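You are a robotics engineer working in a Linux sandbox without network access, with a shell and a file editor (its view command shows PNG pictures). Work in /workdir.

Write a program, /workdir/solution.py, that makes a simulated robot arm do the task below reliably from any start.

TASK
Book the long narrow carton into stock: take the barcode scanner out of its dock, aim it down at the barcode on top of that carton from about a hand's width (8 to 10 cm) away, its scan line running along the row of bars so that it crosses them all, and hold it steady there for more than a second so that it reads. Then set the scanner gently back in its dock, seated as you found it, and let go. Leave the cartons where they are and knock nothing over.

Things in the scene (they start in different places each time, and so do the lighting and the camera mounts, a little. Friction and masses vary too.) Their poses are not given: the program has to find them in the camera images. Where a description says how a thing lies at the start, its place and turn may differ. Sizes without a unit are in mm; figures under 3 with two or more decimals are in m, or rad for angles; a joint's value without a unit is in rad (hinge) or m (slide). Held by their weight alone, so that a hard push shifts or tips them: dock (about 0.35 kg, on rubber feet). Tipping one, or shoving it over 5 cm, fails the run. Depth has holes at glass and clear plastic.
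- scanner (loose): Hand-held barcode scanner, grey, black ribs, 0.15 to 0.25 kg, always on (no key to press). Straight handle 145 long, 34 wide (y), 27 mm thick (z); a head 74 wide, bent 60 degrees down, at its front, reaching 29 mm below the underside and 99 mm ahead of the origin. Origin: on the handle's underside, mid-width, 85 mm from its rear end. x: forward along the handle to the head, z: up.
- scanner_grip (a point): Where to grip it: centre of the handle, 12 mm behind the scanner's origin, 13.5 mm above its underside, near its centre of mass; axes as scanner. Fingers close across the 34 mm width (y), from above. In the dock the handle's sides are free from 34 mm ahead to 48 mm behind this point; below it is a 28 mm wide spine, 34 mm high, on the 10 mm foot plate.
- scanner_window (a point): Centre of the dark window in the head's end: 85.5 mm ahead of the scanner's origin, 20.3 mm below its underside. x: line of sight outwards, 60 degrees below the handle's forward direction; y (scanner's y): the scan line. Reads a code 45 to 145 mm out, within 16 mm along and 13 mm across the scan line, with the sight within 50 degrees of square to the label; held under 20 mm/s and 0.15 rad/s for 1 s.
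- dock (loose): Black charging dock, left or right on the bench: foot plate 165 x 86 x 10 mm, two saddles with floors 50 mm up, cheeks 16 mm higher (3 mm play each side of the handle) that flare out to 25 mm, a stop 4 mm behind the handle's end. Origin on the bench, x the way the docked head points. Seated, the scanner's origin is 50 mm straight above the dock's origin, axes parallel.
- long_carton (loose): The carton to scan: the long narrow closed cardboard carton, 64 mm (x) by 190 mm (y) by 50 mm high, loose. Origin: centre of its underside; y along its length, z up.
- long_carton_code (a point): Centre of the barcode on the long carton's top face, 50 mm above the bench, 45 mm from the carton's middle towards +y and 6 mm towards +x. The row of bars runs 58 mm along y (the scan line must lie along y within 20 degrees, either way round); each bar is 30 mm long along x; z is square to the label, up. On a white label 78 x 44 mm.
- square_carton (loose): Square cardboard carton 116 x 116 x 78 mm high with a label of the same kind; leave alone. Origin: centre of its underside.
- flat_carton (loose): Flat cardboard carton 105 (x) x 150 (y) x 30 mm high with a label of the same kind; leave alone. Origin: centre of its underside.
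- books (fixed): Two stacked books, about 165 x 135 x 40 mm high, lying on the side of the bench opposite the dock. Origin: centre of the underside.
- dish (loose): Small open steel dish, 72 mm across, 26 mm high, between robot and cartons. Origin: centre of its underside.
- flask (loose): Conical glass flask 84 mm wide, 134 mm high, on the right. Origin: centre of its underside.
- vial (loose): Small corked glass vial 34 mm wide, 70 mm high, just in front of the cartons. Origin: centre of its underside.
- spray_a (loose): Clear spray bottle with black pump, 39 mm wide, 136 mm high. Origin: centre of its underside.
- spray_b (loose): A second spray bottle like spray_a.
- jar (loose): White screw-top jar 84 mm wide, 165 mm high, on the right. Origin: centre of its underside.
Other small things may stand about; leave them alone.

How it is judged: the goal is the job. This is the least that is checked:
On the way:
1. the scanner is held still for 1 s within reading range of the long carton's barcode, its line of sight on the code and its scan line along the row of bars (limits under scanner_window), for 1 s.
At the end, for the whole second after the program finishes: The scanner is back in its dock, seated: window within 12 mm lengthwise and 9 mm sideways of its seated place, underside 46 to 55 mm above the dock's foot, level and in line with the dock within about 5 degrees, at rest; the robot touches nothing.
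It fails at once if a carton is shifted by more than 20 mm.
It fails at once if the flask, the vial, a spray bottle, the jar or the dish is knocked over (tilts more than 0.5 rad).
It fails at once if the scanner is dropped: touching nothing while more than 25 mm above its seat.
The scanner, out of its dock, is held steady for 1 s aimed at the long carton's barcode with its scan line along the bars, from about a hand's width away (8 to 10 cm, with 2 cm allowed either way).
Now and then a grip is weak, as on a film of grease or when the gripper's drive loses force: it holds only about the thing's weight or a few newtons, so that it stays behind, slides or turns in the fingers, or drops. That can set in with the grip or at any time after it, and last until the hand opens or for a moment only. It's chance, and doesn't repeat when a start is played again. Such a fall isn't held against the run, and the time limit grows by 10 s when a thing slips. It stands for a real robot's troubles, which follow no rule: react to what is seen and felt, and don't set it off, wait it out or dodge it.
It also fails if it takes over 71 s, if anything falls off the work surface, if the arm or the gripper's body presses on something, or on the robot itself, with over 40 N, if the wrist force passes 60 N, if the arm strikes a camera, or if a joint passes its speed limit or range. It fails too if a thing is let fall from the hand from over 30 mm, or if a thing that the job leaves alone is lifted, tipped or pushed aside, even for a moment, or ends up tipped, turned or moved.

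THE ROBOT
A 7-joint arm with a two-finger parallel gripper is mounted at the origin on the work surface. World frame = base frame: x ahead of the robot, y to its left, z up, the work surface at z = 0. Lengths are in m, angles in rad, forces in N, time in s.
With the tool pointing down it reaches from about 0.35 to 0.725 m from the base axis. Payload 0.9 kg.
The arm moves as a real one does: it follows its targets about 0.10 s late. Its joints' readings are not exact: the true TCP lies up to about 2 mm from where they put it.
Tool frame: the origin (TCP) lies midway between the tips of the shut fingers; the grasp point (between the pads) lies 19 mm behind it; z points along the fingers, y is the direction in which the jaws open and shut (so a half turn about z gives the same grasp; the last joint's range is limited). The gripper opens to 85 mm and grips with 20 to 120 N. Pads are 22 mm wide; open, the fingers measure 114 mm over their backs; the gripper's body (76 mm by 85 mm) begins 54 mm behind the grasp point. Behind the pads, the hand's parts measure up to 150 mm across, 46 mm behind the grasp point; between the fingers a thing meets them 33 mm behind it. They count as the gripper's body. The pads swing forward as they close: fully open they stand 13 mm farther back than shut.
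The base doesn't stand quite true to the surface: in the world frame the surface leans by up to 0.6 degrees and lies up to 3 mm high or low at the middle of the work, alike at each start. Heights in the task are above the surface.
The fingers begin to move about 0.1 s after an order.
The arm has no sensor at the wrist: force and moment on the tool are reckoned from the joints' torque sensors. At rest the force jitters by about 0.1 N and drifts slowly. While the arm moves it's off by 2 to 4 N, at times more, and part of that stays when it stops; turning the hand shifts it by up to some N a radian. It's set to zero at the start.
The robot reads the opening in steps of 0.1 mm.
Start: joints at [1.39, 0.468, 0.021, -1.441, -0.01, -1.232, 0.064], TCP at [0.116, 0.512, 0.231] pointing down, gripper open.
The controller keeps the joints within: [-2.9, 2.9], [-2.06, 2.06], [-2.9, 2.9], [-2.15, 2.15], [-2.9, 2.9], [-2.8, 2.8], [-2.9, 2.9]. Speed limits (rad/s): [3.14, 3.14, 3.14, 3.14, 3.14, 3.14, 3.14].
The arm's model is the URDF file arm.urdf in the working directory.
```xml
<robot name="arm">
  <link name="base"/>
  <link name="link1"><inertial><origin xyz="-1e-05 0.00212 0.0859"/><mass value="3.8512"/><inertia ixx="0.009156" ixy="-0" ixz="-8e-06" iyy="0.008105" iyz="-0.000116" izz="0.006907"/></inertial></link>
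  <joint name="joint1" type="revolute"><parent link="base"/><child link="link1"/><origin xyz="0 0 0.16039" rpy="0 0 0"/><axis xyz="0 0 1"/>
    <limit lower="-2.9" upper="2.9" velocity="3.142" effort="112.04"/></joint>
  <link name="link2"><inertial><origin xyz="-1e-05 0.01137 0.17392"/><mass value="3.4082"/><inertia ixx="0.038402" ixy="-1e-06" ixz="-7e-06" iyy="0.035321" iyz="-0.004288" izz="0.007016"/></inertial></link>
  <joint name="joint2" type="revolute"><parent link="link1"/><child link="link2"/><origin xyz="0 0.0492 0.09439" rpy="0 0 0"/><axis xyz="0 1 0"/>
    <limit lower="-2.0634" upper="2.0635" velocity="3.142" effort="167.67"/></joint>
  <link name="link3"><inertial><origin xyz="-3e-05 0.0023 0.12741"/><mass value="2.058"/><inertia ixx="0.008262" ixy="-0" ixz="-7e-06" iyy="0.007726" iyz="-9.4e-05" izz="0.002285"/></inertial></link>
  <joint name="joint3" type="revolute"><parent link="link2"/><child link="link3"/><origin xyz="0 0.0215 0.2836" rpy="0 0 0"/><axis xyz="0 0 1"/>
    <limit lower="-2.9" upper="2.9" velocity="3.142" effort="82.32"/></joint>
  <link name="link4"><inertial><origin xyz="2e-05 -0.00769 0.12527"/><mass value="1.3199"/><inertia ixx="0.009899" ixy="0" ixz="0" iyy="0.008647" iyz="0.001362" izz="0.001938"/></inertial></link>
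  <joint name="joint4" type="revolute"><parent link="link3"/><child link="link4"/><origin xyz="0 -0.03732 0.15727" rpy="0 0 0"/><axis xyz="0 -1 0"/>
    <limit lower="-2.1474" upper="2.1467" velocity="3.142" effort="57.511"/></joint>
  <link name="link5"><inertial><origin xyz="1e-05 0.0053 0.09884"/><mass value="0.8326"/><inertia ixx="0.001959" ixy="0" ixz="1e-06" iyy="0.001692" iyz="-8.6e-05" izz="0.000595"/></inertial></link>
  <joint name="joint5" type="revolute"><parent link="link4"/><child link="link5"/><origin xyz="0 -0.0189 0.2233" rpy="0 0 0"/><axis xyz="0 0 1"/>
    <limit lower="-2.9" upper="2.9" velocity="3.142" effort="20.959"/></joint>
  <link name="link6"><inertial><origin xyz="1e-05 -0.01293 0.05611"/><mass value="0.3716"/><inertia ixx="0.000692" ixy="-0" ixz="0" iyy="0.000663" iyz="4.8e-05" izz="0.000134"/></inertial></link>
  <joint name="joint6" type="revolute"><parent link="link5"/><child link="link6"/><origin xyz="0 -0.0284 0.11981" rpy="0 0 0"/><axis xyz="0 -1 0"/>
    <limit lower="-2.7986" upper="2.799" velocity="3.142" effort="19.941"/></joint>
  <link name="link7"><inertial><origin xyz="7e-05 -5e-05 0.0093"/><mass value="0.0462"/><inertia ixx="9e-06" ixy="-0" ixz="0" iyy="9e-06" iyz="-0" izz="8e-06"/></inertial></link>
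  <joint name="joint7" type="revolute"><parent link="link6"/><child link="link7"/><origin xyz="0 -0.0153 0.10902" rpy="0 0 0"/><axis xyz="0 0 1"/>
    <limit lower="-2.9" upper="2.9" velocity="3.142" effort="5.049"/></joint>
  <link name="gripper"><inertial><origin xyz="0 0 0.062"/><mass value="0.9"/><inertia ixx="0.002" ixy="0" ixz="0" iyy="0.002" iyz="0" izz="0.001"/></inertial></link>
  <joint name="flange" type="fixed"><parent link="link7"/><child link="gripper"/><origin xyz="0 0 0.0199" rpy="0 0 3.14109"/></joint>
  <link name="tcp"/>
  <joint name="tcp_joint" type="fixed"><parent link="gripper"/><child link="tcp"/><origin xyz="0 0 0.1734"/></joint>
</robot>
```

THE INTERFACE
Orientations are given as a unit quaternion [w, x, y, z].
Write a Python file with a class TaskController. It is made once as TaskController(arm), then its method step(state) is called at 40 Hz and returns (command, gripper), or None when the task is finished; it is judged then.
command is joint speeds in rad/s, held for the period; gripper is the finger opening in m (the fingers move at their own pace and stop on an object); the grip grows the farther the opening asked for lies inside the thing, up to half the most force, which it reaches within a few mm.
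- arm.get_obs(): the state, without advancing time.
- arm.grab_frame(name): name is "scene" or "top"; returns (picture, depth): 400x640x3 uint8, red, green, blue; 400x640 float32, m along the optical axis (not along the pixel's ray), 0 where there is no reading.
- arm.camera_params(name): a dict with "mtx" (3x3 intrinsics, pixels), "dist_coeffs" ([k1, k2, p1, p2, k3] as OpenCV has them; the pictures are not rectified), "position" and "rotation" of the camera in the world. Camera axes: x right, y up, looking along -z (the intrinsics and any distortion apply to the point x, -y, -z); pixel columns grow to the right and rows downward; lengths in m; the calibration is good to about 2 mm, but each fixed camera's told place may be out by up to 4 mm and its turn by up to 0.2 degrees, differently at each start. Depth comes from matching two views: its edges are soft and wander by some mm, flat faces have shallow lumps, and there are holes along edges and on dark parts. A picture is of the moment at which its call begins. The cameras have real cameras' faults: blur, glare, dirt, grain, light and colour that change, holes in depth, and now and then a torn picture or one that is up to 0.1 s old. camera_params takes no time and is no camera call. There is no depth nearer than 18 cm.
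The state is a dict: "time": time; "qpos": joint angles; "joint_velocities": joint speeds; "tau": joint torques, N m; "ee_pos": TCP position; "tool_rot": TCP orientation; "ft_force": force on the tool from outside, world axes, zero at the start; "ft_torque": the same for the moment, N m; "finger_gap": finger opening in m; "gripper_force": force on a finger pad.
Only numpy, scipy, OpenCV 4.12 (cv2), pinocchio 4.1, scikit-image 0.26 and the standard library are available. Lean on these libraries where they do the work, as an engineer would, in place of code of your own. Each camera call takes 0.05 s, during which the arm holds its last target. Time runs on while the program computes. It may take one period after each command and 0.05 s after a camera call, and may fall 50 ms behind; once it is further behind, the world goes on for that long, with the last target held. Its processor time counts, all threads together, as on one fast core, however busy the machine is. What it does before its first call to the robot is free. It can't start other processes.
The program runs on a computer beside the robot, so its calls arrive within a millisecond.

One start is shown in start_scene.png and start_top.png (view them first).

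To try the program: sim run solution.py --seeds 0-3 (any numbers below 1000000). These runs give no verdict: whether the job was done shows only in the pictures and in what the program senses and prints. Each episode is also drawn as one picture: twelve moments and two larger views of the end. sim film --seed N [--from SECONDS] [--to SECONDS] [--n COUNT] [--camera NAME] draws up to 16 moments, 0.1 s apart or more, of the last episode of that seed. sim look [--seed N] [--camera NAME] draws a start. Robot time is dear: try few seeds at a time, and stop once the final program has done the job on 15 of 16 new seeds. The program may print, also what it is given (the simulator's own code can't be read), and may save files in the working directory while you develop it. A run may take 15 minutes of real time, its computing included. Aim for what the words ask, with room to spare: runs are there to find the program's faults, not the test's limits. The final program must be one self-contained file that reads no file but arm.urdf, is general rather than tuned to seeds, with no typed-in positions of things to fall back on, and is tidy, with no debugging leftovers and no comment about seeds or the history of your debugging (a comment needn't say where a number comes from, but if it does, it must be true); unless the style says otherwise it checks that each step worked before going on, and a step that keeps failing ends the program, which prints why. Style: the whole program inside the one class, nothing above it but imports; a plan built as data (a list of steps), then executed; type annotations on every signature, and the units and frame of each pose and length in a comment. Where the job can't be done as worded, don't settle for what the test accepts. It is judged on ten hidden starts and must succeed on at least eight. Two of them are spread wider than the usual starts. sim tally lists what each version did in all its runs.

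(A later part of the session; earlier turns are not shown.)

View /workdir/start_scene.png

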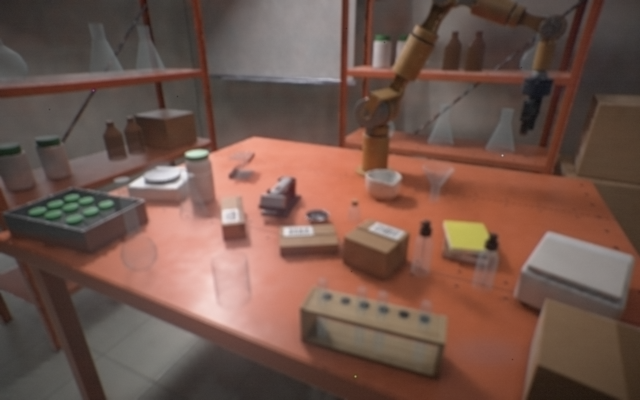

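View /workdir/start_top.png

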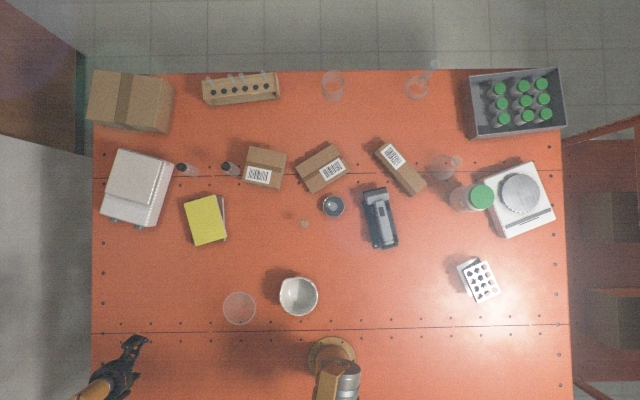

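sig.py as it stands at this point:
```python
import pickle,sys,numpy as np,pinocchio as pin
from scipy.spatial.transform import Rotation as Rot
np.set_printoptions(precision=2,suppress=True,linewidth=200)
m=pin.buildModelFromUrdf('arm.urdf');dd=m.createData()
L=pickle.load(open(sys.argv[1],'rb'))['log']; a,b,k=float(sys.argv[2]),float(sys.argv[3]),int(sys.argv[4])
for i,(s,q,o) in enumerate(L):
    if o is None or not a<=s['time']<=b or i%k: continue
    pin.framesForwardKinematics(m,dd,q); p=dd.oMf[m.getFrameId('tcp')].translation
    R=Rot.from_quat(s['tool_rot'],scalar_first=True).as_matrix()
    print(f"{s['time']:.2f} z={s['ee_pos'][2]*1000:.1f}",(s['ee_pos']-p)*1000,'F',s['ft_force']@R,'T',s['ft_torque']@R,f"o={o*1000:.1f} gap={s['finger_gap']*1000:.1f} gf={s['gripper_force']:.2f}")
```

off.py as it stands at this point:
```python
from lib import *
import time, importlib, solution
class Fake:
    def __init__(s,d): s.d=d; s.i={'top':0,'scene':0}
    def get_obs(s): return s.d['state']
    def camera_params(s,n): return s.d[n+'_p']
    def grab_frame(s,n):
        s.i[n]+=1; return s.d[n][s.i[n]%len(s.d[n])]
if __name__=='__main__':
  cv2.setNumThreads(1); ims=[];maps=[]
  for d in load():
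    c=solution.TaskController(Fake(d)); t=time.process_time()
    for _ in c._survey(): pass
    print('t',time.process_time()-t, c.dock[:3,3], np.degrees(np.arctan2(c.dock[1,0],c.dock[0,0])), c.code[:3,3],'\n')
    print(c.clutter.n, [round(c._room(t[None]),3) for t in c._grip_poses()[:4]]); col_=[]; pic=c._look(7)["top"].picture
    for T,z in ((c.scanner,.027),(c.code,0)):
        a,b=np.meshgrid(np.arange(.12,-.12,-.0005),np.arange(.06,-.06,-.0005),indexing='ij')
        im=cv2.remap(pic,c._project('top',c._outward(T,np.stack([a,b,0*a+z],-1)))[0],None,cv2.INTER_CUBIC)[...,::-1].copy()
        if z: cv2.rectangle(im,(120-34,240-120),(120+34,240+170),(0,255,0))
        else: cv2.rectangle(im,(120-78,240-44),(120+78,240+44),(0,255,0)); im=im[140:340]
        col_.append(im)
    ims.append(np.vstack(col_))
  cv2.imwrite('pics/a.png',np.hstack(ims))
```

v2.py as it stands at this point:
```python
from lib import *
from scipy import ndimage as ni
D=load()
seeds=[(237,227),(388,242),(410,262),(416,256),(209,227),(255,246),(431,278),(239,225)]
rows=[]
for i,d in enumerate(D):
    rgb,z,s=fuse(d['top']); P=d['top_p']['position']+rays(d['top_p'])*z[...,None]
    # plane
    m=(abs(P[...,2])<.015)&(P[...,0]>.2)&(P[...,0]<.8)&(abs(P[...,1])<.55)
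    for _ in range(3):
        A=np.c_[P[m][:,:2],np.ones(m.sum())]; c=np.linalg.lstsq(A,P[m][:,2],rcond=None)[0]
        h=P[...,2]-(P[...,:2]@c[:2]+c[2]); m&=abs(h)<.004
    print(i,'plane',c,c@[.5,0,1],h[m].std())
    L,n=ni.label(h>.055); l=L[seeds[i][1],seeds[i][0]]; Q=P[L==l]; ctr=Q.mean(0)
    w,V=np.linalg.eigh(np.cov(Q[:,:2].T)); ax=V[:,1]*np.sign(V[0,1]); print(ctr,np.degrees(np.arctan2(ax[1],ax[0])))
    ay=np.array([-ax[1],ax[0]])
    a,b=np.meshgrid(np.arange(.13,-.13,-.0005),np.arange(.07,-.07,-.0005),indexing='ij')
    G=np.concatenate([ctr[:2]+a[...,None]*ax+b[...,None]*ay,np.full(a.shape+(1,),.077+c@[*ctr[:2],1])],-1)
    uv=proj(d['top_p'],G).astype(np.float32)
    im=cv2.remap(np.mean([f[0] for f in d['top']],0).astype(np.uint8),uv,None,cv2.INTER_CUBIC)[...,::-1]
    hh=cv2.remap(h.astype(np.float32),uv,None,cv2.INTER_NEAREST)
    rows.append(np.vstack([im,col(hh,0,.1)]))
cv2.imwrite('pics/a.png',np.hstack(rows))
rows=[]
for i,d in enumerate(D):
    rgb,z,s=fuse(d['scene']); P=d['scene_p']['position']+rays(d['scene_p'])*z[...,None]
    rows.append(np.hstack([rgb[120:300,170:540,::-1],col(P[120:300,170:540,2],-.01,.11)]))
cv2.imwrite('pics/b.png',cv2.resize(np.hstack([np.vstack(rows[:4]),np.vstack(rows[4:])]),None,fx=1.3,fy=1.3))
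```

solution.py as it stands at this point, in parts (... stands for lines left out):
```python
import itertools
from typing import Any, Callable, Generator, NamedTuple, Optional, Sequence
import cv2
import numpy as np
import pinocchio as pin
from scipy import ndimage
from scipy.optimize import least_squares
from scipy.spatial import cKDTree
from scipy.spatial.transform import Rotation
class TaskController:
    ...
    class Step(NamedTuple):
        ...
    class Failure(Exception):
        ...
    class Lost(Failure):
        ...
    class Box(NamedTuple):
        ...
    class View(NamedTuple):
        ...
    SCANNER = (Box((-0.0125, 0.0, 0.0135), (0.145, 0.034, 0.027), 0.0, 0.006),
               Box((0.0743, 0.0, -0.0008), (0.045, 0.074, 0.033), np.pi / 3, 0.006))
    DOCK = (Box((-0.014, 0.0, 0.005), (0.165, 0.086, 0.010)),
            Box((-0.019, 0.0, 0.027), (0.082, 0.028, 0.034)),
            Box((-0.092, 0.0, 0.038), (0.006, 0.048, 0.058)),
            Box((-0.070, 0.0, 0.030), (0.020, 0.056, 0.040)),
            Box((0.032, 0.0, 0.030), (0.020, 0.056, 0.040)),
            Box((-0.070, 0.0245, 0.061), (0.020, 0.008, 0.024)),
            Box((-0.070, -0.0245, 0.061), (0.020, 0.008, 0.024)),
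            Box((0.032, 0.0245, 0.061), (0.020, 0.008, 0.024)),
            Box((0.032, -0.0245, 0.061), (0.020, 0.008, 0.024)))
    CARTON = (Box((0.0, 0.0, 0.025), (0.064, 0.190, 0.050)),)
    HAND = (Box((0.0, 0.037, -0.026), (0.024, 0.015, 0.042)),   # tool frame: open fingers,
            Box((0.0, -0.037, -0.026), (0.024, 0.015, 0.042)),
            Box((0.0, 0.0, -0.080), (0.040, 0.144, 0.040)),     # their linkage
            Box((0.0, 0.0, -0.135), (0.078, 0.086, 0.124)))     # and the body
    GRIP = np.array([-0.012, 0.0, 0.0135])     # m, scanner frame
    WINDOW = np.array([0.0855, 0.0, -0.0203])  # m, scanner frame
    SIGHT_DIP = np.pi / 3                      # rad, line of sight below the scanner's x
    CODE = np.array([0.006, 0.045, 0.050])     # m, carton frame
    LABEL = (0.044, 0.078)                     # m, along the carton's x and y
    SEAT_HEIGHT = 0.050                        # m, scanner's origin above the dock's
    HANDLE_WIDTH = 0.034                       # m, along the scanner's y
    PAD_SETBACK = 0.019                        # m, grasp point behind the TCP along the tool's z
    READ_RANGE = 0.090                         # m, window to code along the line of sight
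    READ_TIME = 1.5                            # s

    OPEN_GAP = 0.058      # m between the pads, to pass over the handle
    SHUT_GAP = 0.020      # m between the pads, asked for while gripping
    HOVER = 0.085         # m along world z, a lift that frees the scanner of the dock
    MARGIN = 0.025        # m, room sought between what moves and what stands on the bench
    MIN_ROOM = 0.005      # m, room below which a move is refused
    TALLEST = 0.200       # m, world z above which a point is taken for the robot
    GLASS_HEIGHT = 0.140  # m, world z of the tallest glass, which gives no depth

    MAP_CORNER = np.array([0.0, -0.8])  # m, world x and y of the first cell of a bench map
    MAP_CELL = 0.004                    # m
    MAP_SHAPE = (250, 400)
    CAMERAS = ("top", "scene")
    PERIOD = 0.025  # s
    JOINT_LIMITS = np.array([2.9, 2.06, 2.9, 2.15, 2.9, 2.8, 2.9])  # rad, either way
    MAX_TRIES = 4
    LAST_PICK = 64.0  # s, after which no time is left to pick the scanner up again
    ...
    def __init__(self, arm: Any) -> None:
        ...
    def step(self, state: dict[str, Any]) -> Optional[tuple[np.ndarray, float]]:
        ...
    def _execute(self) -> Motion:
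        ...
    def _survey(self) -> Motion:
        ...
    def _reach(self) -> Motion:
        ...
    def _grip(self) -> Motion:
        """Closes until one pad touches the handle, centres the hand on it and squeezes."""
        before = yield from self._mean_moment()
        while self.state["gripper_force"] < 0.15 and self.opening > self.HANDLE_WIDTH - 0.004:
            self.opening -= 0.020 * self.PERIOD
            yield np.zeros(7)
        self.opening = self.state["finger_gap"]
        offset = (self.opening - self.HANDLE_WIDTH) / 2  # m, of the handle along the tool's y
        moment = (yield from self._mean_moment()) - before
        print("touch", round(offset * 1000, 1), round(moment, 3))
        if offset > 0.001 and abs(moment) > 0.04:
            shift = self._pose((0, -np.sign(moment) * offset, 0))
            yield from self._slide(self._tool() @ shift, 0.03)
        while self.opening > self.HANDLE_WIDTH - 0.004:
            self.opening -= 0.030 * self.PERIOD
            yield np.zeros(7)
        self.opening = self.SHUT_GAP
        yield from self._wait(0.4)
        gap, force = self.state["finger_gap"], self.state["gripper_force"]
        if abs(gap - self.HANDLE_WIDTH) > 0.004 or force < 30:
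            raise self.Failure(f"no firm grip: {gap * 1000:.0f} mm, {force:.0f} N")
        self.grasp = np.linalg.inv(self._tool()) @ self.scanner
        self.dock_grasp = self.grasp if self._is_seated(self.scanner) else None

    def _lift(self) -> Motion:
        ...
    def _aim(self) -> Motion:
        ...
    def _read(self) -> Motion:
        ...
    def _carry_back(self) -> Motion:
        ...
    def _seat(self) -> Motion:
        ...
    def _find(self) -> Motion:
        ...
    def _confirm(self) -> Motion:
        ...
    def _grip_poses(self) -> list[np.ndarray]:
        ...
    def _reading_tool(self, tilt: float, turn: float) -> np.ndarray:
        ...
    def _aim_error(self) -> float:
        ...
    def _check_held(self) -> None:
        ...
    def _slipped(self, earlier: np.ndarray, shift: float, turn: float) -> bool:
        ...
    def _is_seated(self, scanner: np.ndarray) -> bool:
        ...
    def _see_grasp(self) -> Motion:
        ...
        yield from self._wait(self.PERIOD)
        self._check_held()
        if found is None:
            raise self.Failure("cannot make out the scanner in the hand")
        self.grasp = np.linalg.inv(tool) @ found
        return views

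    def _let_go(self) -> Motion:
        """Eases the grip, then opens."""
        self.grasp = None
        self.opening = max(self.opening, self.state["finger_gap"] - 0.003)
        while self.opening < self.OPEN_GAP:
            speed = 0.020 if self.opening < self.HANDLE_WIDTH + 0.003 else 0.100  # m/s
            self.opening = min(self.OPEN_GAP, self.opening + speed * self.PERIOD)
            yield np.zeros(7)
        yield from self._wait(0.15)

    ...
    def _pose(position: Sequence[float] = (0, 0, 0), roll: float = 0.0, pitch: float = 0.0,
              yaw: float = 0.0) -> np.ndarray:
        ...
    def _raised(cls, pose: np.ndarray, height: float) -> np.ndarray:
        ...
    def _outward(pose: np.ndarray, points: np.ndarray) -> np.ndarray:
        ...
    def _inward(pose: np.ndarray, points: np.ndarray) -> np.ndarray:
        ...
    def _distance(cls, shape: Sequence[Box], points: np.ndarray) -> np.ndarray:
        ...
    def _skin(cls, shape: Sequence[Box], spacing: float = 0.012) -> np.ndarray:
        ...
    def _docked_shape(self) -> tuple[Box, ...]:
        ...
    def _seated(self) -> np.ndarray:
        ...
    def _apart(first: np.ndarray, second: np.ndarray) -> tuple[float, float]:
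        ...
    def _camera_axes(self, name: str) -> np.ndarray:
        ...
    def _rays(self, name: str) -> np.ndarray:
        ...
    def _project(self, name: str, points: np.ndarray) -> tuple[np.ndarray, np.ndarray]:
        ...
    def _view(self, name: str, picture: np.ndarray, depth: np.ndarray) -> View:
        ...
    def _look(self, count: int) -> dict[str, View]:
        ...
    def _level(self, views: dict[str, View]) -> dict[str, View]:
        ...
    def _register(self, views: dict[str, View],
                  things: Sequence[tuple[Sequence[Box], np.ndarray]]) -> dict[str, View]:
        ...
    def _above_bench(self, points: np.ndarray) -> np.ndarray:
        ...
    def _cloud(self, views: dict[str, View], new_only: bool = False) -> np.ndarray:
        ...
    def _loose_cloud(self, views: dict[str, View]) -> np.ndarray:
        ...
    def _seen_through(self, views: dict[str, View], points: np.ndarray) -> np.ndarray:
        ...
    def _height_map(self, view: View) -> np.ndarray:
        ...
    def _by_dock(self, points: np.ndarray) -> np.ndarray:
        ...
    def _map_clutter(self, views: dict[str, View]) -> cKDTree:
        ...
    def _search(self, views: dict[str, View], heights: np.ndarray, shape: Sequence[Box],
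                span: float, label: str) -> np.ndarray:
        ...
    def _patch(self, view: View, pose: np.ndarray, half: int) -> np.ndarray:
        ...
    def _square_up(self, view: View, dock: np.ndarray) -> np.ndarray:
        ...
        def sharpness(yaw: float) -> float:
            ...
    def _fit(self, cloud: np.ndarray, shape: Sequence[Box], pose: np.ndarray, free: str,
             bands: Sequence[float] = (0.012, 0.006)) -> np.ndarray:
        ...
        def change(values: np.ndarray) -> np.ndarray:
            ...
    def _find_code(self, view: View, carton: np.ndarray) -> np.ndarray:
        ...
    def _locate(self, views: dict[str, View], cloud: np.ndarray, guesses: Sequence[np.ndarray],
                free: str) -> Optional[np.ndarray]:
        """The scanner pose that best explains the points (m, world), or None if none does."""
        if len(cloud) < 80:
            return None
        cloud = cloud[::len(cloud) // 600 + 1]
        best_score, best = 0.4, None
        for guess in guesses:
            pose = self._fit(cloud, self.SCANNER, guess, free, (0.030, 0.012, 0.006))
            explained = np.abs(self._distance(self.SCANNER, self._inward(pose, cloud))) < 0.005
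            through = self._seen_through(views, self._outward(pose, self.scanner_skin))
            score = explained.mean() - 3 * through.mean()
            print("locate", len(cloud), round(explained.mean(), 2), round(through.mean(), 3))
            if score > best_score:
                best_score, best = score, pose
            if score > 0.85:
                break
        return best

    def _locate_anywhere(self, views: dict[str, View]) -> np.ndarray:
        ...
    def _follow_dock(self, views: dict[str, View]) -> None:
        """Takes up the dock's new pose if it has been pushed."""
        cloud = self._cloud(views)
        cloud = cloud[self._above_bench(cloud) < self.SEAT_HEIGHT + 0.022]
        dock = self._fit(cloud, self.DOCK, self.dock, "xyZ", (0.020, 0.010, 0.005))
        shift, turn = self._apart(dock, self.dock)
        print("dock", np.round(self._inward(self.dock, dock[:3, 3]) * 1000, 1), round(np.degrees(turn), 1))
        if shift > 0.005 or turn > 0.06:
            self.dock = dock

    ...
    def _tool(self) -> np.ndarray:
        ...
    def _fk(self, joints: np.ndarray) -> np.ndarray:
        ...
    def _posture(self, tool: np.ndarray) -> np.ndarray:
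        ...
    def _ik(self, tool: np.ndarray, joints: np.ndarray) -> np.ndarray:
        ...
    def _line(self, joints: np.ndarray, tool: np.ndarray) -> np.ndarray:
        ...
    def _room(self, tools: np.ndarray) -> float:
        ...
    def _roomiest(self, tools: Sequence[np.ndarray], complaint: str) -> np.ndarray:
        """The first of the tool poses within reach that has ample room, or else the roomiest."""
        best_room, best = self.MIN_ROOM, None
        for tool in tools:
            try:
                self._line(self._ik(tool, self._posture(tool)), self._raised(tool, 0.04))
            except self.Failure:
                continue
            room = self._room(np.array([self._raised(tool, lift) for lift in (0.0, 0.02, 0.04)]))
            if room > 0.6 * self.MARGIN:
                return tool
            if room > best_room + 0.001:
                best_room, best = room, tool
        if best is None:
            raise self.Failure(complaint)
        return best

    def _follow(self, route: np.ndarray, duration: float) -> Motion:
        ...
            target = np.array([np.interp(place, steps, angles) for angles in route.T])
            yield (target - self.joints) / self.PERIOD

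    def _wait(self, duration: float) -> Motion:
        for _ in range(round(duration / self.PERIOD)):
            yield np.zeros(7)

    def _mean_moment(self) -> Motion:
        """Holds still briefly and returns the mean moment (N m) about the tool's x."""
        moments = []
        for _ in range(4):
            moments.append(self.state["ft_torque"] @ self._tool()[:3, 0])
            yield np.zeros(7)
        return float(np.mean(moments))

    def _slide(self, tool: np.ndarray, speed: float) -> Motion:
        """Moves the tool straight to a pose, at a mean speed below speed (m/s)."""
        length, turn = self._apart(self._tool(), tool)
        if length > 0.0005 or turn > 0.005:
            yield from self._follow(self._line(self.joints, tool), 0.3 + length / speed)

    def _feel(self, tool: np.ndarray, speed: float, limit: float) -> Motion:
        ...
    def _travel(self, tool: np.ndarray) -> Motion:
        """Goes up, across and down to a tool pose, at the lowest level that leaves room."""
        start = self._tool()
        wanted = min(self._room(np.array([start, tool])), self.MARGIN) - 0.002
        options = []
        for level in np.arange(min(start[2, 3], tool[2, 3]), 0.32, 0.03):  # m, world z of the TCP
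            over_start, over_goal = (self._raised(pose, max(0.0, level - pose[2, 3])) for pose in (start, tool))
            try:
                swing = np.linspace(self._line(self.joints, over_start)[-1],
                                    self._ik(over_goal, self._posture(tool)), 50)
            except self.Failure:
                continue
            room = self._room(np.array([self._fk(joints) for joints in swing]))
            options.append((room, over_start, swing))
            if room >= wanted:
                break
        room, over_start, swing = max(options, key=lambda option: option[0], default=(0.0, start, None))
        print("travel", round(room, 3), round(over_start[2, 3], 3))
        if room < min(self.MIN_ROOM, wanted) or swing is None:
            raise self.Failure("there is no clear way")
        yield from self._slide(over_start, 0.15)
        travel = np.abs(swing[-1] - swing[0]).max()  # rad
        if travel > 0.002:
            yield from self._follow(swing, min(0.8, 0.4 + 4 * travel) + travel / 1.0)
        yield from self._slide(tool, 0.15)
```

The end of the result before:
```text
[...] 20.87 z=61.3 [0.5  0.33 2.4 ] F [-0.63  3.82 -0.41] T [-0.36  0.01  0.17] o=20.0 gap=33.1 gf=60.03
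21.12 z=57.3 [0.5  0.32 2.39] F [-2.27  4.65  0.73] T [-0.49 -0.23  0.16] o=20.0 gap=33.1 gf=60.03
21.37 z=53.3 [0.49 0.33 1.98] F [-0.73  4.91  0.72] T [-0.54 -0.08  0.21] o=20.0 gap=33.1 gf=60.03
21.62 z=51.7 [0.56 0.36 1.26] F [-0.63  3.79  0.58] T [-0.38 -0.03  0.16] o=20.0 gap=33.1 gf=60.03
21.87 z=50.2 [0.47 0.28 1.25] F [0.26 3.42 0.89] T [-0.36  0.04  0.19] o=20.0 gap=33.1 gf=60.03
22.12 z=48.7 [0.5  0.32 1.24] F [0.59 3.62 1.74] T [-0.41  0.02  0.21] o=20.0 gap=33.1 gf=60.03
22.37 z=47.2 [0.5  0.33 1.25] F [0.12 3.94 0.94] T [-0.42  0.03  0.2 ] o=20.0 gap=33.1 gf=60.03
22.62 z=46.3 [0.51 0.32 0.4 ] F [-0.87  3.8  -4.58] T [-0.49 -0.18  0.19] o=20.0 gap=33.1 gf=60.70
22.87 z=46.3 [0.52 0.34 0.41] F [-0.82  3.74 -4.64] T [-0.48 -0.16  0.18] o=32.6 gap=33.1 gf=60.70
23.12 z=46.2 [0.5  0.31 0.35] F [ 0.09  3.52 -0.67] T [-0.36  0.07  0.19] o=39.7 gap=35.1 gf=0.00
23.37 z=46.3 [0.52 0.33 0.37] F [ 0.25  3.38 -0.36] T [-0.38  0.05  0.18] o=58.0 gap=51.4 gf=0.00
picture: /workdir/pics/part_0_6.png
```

```bash
cd /workdir; python sig.py logs/l1799213967658183657.pkl 15.5 16.9 1; sim film --seed 6 --from 15 --to 18 --n 6
```

View /workdir/pics/part_0_6.png

```text
15.51 z=201.0 [-0.48 -7.25  0.75] F [ 9.32 -0.01 -2.6 ] T [-0.57  1.25 -1.2 ] o=20.0 gap=33.3 gf=59.69
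15.53 z=201.0 [-0.44 -6.53  0.75] F [ 9.23 -0.3  -2.91] T [-0.55  1.21 -1.14] o=20.0 gap=33.3 gf=59.70
15.56 z=201.1 [-0.36 -5.87  0.79] F [ 8.83 -0.24 -1.98] T [-0.41  1.26 -1.07] o=20.0 gap=33.3 gf=59.70
15.58 z=201.1 [-0.29 -5.2   0.82] F [10.78 -0.13 -1.26] T [-0.34  1.64 -1.38] o=20.0 gap=33.3 gf=59.70
15.61 z=201.2 [-0.2  -4.58  0.86] F [ 9.05 -0.46 -0.81] T [-0.23  1.41 -1.11] o=20.0 gap=33.3 gf=59.70
15.63 z=201.3 [-0.13 -4.01  0.88] F [ 8.44 -0.19 -1.83] T [-0.42  1.23 -1.06] o=20.0 gap=33.3 gf=59.70
15.66 z=201.3 [-0.08 -3.45  0.89] F [ 8.29  1.09 -3.18] T [-0.8   1.04 -1.17] o=20.0 gap=33.3 gf=59.70
15.68 z=201.3 [-0.03 -2.92  0.88] F [ 7.74 -0.52 -1.1 ] T [-0.28  1.21 -0.93] o=20.0 gap=33.3 gf=59.70
15.71 z=201.3 [ 0.01 -2.47  0.9 ] F [ 7.27  0.1  -0.15] T [-0.22  1.24 -0.93] o=20.0 gap=33.3 gf=59.70
15.73 z=201.3 [ 0.03 -2.    0.88] F [6.92 0.68 0.36] T [-0.2   1.25 -0.92] o=20.0 gap=33.3 gf=59.70
15.76 z=201.3 [ 0.06 -1.61  0.84] F [7.75 1.19 0.58] T [-0.28  1.38 -1.1 ] o=20.0 gap=33.3 gf=59.70
15.78 z=201.3 [ 0.11 -1.27  0.86] F [7.81 0.52 0.87] T [-0.15  1.41 -1.03] o=20.0 gap=33.3 gf=59.70
15.81 z=201.3 [ 0.13 -0.95  0.88] F [ 8.01 -0.75  1.01] T [ 0.08  1.48 -0.92] o=20.0 gap=33.3 gf=59.70
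15.83 z=201.3 [ 0.13 -0.68  0.84] F [ 7.83 -1.44  0.93] T [ 0.16  1.44 -0.81] o=20.0 gap=33.3 gf=59.70
15.86 z=201.3 [ 0.17 -0.51  0.86] F [ 7.8  -1.57  1.01] T [ 0.2   1.46 -0.81] o=20.0 gap=33.3 gf=59.70
15.88 z=201.3 [ 0.19 -0.34  0.85] F [ 7.69 -1.49  0.66] T [ 0.12  1.39 -0.83] o=20.0 gap=33.3 gf=59.70
15.91 z=201.3 [ 0.21 -0.21  0.87] F [ 7.89 -1.55  1.05] T [ 0.19  1.47 -0.83] o=20.0 gap=33.3 gf=59.70
15.93 z=201.3 [ 0.24 -0.17  0.87] F [ 8.35 -1.34  0.7 ] T [ 0.14  1.5  -0.9 ] o=20.0 gap=33.3 gf=59.70
15.96 z=201.3 [ 0.24 -0.13  0.89] F [ 8.41 -1.56  0.72] T [ 0.13  1.5  -0.88] o=20.0 gap=33.3 gf=59.70
15.98 z=201.3 [ 0.26 -0.12  0.88] F [ 8.44 -1.61  0.82] T [ 0.17  1.51 -0.88] o=20.0 gap=33.3 gf=59.70
16.01 z=201.3 [ 0.28 -0.12  0.9 ] F [ 8.46 -1.76  0.78] T [ 0.19  1.53 -0.89] o=20.0 gap=33.3 gf=59.70
16.03 z=201.4 [ 0.31 -0.14  0.92] F [ 8.49 -1.67  0.68] T [ 0.17  1.52 -0.89] o=20.0 gap=33.3 gf=59.70
16.06 z=201.3 [ 0.3  -0.11  0.88] F [ 8.56 -1.53  0.71] T [ 0.12  1.54 -0.94] o=20.0 gap=33.3 gf=59.70
16.08 z=201.3 [ 0.3  -0.11  0.9 ] F [ 8.55 -1.52  0.56] T [ 0.13  1.52 -0.92] o=20.0 gap=33.3 gf=59.70
16.11 z=201.4 [ 0.31 -0.11  0.91] F [ 8.48 -1.4   0.59] T [ 0.13  1.49 -0.92] o=20.0 gap=33.3 gf=59.70
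16.13 z=201.3 [ 0.33 -0.11  0.89] F [ 8.58 -1.42  0.43] T [ 0.11  1.51 -0.92] o=20.0 gap=33.3 gf=59.70
16.16 z=201.3 [ 0.33 -0.11  0.88] F [ 8.55 -1.33  0.38] T [ 0.07  1.48 -0.93] o=20.0 gap=33.3 gf=59.70
16.48 z=201.3 [0.3  0.18 0.84] F [ 8.4  -1.89  0.18] T [ 0.14  1.44 -0.84] o=20.0 gap=33.1 gf=65.89
16.51 z=201.3 [0.29 0.2  0.82] F [ 8.24 -2.09  0.27] T [ 0.18  1.45 -0.83] o=20.0 gap=33.1 gf=65.89
16.53 z=201.3 [0.25 0.17 0.74] F [ 8.37 -2.05  0.14] T [ 0.11  1.43 -0.84] o=20.0 gap=33.1 gf=65.89
16.56 z=201.3 [0.23 0.15 0.68] F [ 8.19 -1.91  0.31] T [ 0.16  1.45 -0.84] o=20.0 gap=33.1 gf=65.89
16.58 z=201.4 [0.18 0.18 0.55] F [ 8.64 -1.58  0.54] T [ 0.15  1.51 -0.86] o=20.0 gap=33.1 gf=65.89
16.61 z=201.5 [0.24 0.23 0.43] F [ 9.16 -2.72  0.86] T [ 0.34  1.61 -0.82] o=20.0 gap=33.1 gf=65.89
16.63 z=201.7 [0.45 0.46 0.43] F [ 8.29 -3.64  0.75] T [ 0.44  1.46 -0.66] o=20.0 gap=33.1 gf=65.89
16.66 z=202.0 [0.48 0.77 0.38] F [ 8.01 -2.59  0.56] T [ 0.27  1.41 -0.74] o=20.0 gap=33.1 gf=65.89
16.68 z=202.2 [0.28 0.88 0.16] F [ 8.12 -1.96 -0.43] T [ 0.04  1.32 -0.79] o=20.0 gap=33.1 gf=65.89
16.71 z=202.3 [ 0.01  0.75 -0.09] F [ 8.22 -3.5  -0.45] T [ 0.25  1.33 -0.61] o=20.0 gap=33.1 gf=65.90
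16.73 z=202.5 [-0.17  0.55 -0.27] F [ 9.69 -3.46 -0.74] T [ 0.22  1.5  -0.82] o=20.0 gap=33.1 gf=65.92
16.76 z=202.7 [-0.29  0.46 -0.42] F [10.1  -2.89 -0.49] T [ 0.18  1.6  -0.94] o=20.0 gap=33.1 gf=65.94
16.78 z=203.1 [-0.28  0.49 -0.47] F [10.27 -2.47 -1.32] T [-0.01  1.52 -1.04] o=20.0 gap=33.1 gf=65.96
16.81 z=203.5 [-0.23  0.44 -0.44] F [11.01 -1.73 -1.25] T [-0.1   1.64 -1.23] o=20.0 gap=33.1 gf=65.97
16.83 z=203.9 [-0.14  0.53 -0.34] F [11.23 -1.11 -1.33] T [-0.17  1.68 -1.33] o=20.0 gap=33.1 gf=65.98
16.86 z=204.3 [-0.01  0.6  -0.19] F [10.99 -0.81 -1.77] T [-0.29  1.62 -1.35] o=20.0 gap=33.1 gf=65.99
16.88 z=204.7 [ 0.13  0.7  -0.01] F [10.43 -0.56 -0.96] T [-0.22  1.6  -1.29] o=20.0 gap=33.1 gf=65.99
picture: /workdir/pics/part_1_6.png
```

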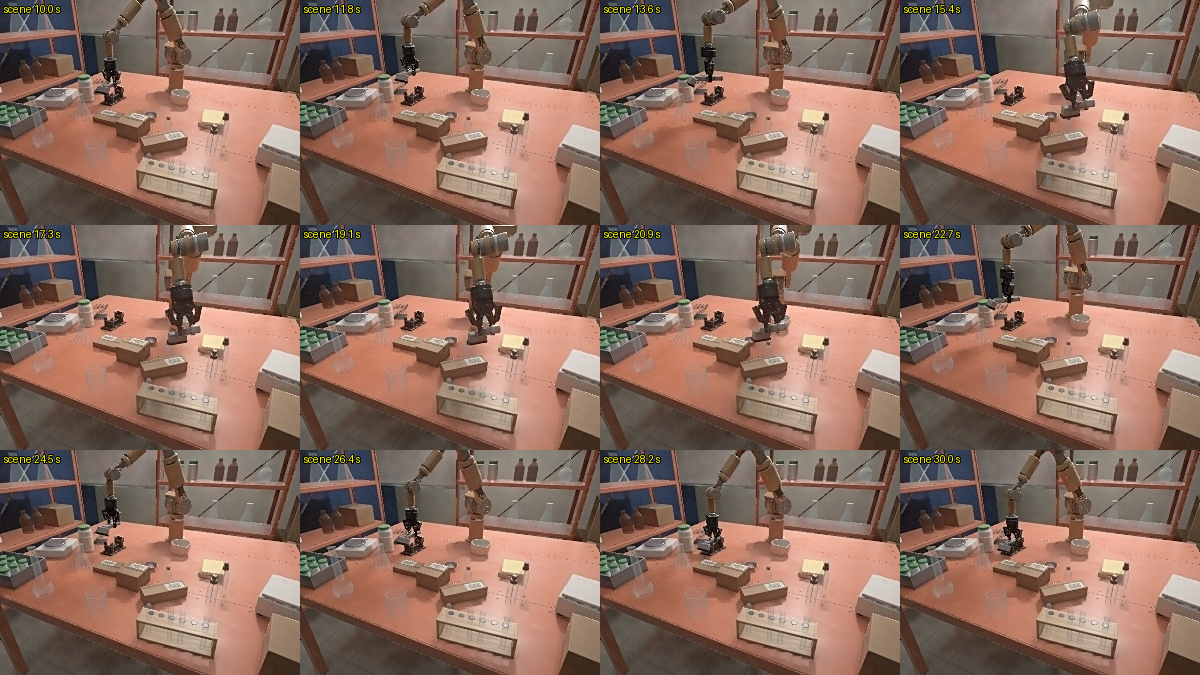

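```bash
cd /workdir; python - <<'E'
exec(open('ed.py').read())
between('''        """Closes until one pad touches''','''        while self.opening > self.HANDLE_WIDTH - 0.004:''','''        """Centres the hand on the handle by touch, so as not to shove the dock, and squeezes."""
        side, previous = 1.0, np.inf
        for _ in range(4):
            offset = yield from self._touch()
            print("touch", round(offset * 1000, 1))
            if offset < 0.0014:
                break
            if offset > previous:
                side = -side
            previous = offset
            self.opening = min(self.HANDLE_WIDTH + 4 * offset + 0.003, 0.080)
            yield from self._wait(0.1)
            yield from self._slide(self._tool() @ self._pose((0, side * offset, 0)), 0.03)
            yield from self._wait(0.1)
''')
rep('''    def _let_go(''','''    def _touch(self) -> Motion:
        """Closes until a pad touches; returns how far (m, along tool y) the handle is off centre."""
        while self.state["gripper_force"] < 0.1 and self.opening > self.HANDLE_WIDTH - 0.004:
            self.opening -= 0.020 * self.PERIOD
            yield np.zeros(7)
        return (self.state["finger_gap"] - self.HANDLE_WIDTH) / 2

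    def _let_go(''')
between('    def _mean_moment','    def _slide','')
rep("if score > 0.85","if score > 0.78")
rep("MARGIN = 0.025 ","MARGIN = 0.040 ")
rep("if room > 0.6 * self.MARGIN:","if room > self.MARGIN / 2:")
rep("        wanted = min(self._room(np.array([start, tool])), self.MARGIN) - 0.002\n","""        length, turn = self._apart(start, tool)
        if length < 0.03 and turn < 0.3:
            yield from self._slide(tool, 0.06)
            return
""")
rep("if room >= wanted:","if room >= self.MARGIN:")
rep("if room < min(self.MIN_ROOM, wanted) or swing is None:","if room < self.MIN_ROOM:")
rep('''        shift, turn = self._apart(dock, self.dock)
''','''        shift, turn = self._inward(self.dock, dock[:3, 3]), self._apart(dock, self.dock)[1]
''')
rep("if shift > 0.005 or turn > 0.06:","if np.any(np.abs(shift[:2]) > (0.006, 0.003)) or turn > 0.05:")
save()
E
cat > hull.py <<'E'
from off import *
solution.TaskController.GLASS_HEIGHT=.24
maps=[]
for d in load():
    c=solution.TaskController(Fake(d))
    for _ in c._survey(): pass
    P=c.clutter.data; H=np.zeros((250,400)); ij=np.clip(np.rint((P[:,:2]-c.MAP_CORNER)/.004).astype(int),0,(249,399)); np.maximum.at(H,tuple(ij.T),P[:,2]); maps.append(col(H[::-1,::-1],0,.24))
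    m=(P[:,0]<.33)&(P[:,0]>.12)&(P[:,1]>.2)&(P[:,1]<.4); print('funnel',P[m,2].max(initial=0))
cv2.imwrite('pics/b.png',np.vstack([np.hstack(maps[:4]),np.hstack(maps[4:8])]))
E
python hull.py | grep funnel
cat > inj.txt <<'E'
    def _inject(self, r):
        name, at, dur, gap = FAULT
        if self._name==name and not hasattr(self,'_ft') and self.state['time']-self._t0>at:
            self._ft=self.state['time']; print('INJECT at',self._ft)
        if hasattr(self,'_ft') and self.state['time']-self._ft<dur: return r[0], gap
        return r
E
mk(){ (cat solution.py wrap.txt inj.txt; echo "FAULT=$2") > $1; }; mk devA.py "('aim',2.0,0.4,0.040)"; time sim run devA.py --seeds 8-9
```

View /workdir/pics/b.png

```text
funnel 0.2400000000000001
funnel 0.04255726038124732
funnel 0.2400000000000001
funnel 0.04912074584483877
funnel 0.2400000000000001
funnel 0.037348400121718923
funnel 0.0
funnel 0.2400000000000001
seed 8: ran (51.47 s, 1.59 s of it while the program computed)
  peaks (forces smoothed over 0.04 s; joint_speed as a share of its limit): {'wrist_N': 15.85, 'joint_speed': 0.43}
  printed:
    docked scanner 0.0143 0.015
    long carton 0.0082 0.068
    shifts [[4.3, 3.8, 0.0], [4.2, 7.9, 0.0]]
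    label [(np.float32(-0.086), np.float32(0.068), array([0.005, 0.   ])), (np.float32(-0.413), np.float32(0.01), array([0.   , 0.008]))]
    travel 0.04 0.231
    touch 0.3
    seated [0. 0. 0.] [0. 0. 0.]
    locate 331 0.96 0.02
    slip [-0.   1.6  0.4] 1.0
    stance [ 30. 180.] 0.04
    travel 0.04 0.222
    INJECT at 12.8083
    15.4 s: 'aim' failed: the scanner slipped out of the fingers
    travel 0.04 0.205
    dock [1.6 0.7 0. ] 1.8
    locate 549 0.6 0.297
    locate 549 0.97 0.107
    locate 549 0.61 0.273
    locate 549 0.69 0.18
    locate 549 0.54 0.363
    locate 549 0.97 0.107
    locate 549 0.57 0.487
    locate 549 0.76 0.36
    seated [145.9  87.8 -13.5] [  1.9 -15.9 -13.7]
    20.4 s: 'confirm' failed: the scanner is not seated in its dock
    travel 0.04 0.231
    touch 2.3
    touch 3.8
    touch 2.3
    touch 3.6
    seated [145.9  87.8 -13.5] [  1.9 -15.9 -13.7]
    locate 348 1.0 0.023
    stance [ 30. 180.] 0.04
    travel 0.04 0.138
    locate 319 0.99 0.02
    aim [92.8  0.9  2.3]
    locate 316 1.0 0.023
    aim [91.6  0.8  3.4]
    slip [ 0.7 -0.1  0.1] 0.5
    travel 0.04 0.232
    locate 330 0.96 0.007
    dock [2.  0.3 0. ] 1.5
    seat lead 0.002
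    seat height -0.3
    locate 498 0.96 0.003
    seated [ 2.   1.1 -1.6] [-2.5 -1.9  0.2]
    seated [ 2.   1.1 -1.6] [-2.5 -1.9  0.2]
    Done: the barcode was scanned and the scanner is seated in its dock.
    survey@0.0 reach@0.0 grip@7.2 lift@9.0 aim@10.8 find@15.4 confirm@19.6 reach@20.4 grip@25.8 lift@32.0 aim@33.8 read@37.3 carry back@39.4 seat@42.6 find@47.8 confirm@49.8 end@50.1 logs/l1799214160338605768.pkl
seed 9: ran (49.34 s, 1.77 s of it while the program computed)
  peaks (forces smoothed over 0.04 s; joint_speed as a share of its limit): {'wrist_N': 5.37, 'joint_speed': 0.42}
  printed:
    docked scanner 0.0147 0.018
    long carton 0.0088 0.041
    shifts [[-8.8, 0.2, 0.0], [-10.8, 4.8, 0.0]]
    label [(np.float32(-0.024), np.float32(0.056), array([0.004, 0.   ])), (np.float32(-0.323), np.float32(0.015), array([0.003, 0.008]))]
    travel 0.04 0.231
    touch 3.0
    touch 0.6
    seated [ 0. -0.  0.] [ 0. -0.  0.]
    locate 532 0.96 0.047
    slip [-0.8 -0.6  1. ] 0.4
    stance [ 30. 180.] 0.04
    travel 0.04 0.219
    INJECT at 13.0
    14.2 s: 'aim' failed: the scanner slipped out of the fingers
    travel 0.04 0.203
    dock [2.2 0.2 0. ] 1.3
    locate 443 0.64 0.267
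    locate 443 0.96 0.047
    seated [ 134.2 -258.3  -10.6] [  0.6 -28.2 -75.5]
    19.1 s: 'confirm' failed: the scanner is not seated in its dock
    travel 0.04 0.231
    touch 0.3
    seated [ 134.2 -258.3  -10.6] [  0.6 -28.2 -75.5]
    locate 439 1.0 0.013
    stance [30.  0.] 0.04
    travel 0.04 0.207
    locate 358 0.99 0.017
    aim [89.  -0.5 -4.5]
    locate 356 0.99 0.017
    aim [89.4  0.2 -0.2]
    locate 352 0.99 0.02
    aim [90.  -0.  -1.2]
    slip [-0.2 -0.3 -0.2] 0.3
    travel 0.04 0.251
    locate 391 0.99 0.023
    dock [ 2.5 -0.   0. ] 1.0
    seat lead 0.002
    seat height -0.3
    locate 505 0.94 0.053
    seated [ 1.9 -0.7 -0. ] [-2.4 -0.5  0. ]
    seated [ 1.9 -0.7 -0. ] [-2.4 -0.5  0. ]
    Done: the barcode was scanned and the scanner is seated in its dock.
    survey@0.1 reach@0.1 grip@6.2 lift@9.2 aim@11.0 find@14.2 confirm@18.4 reach@19.1 grip@23.9 lift@25.7 aim@27.5 read@33.5 carry back@35.6 seat@40.5 find@45.6 confirm@47.6 end@48.0 logs/l1799214161214196438.pkl
seed 8 drawn, picture: /workdir/pics/film_17_8.png
seed 9 drawn, picture: /workdir/pics/film_17_9.png
2 run

real	1m19.654s
user	0m0.029s
sys	0m0.007s
```

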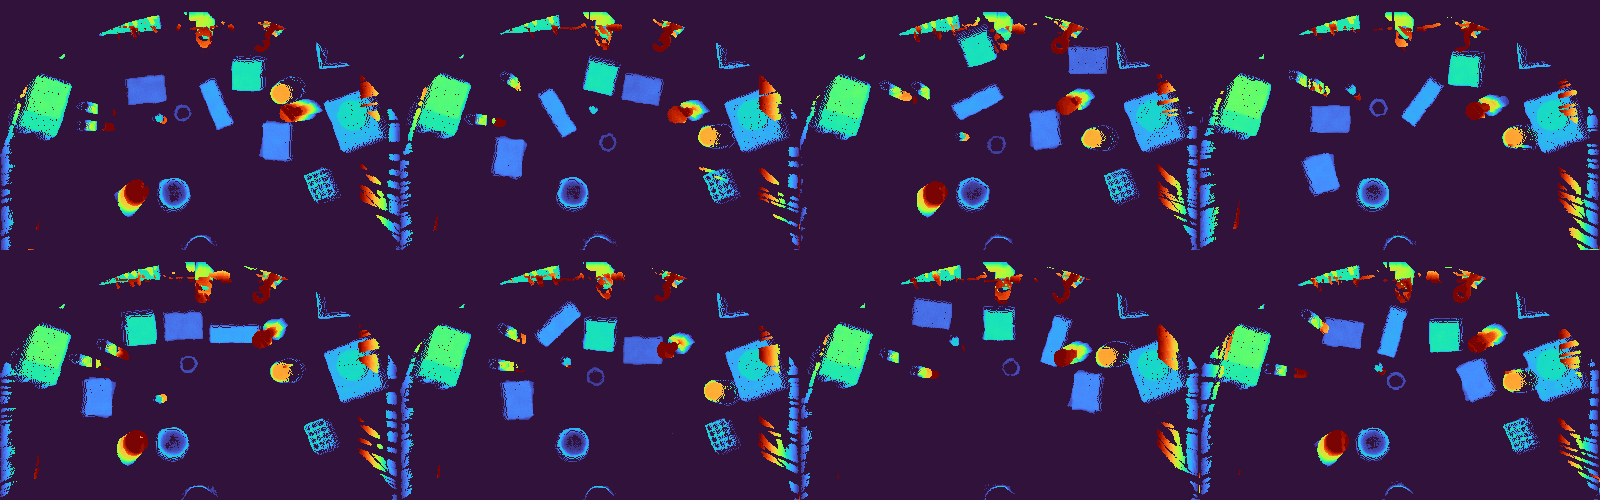

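View /workdir/pics/film_17_8.png

View /workdir/pics/film_17_9.png

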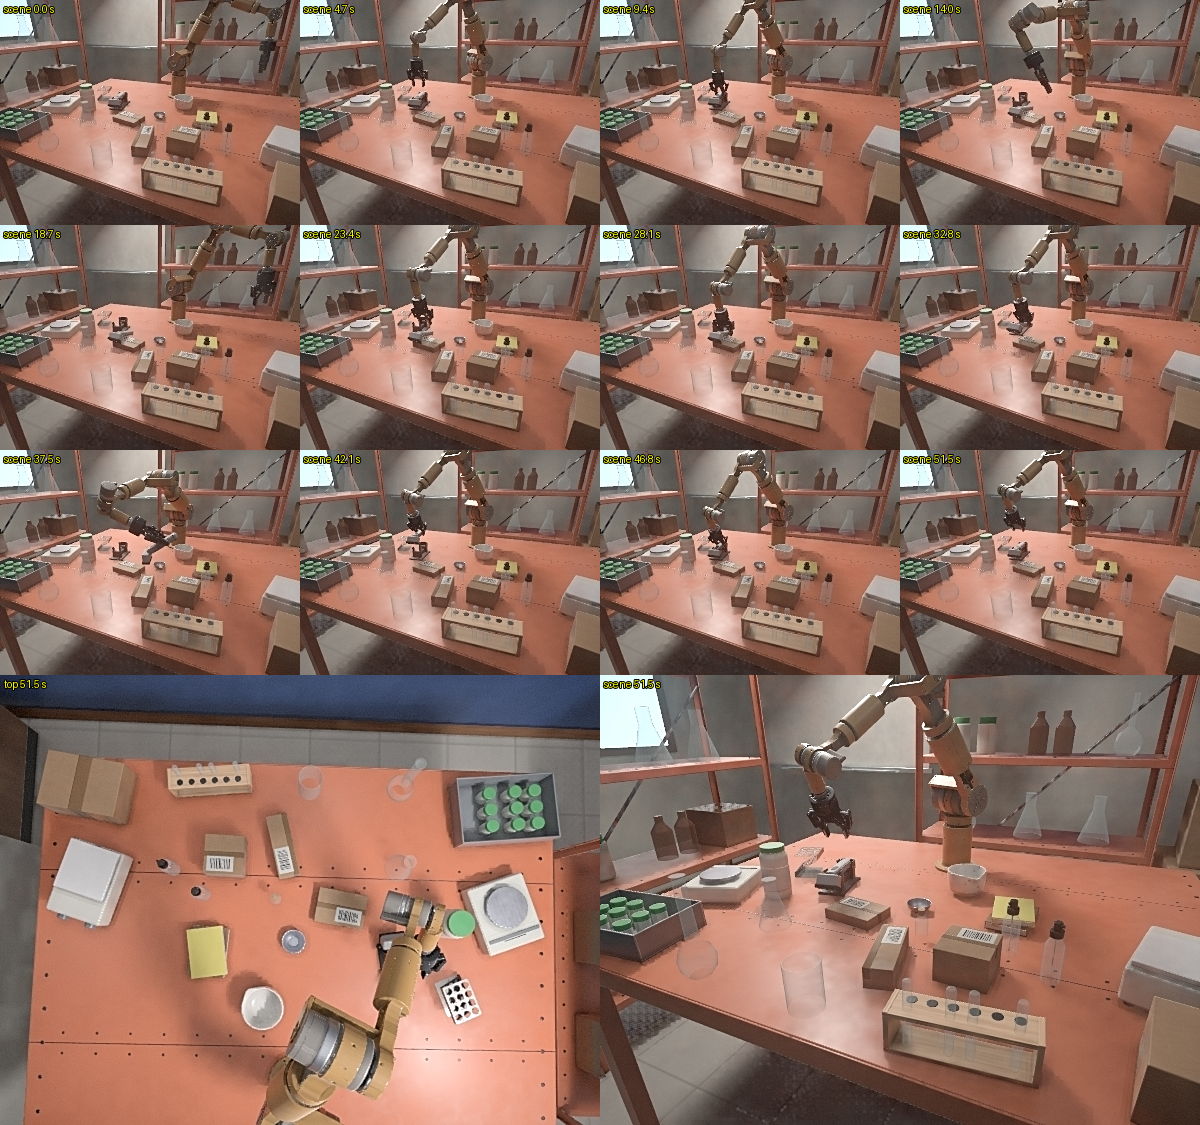

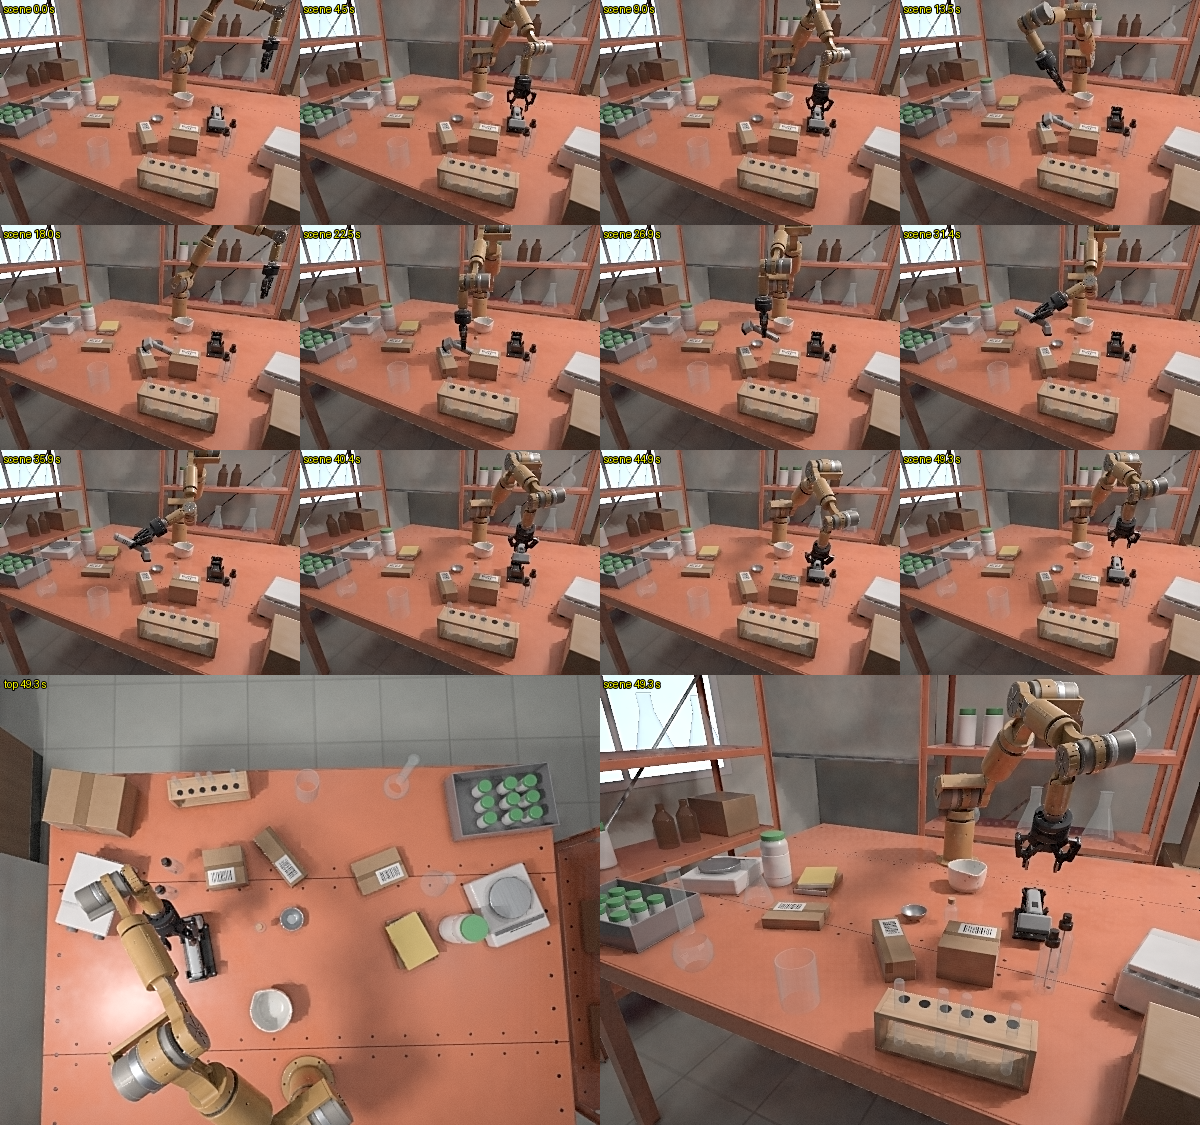

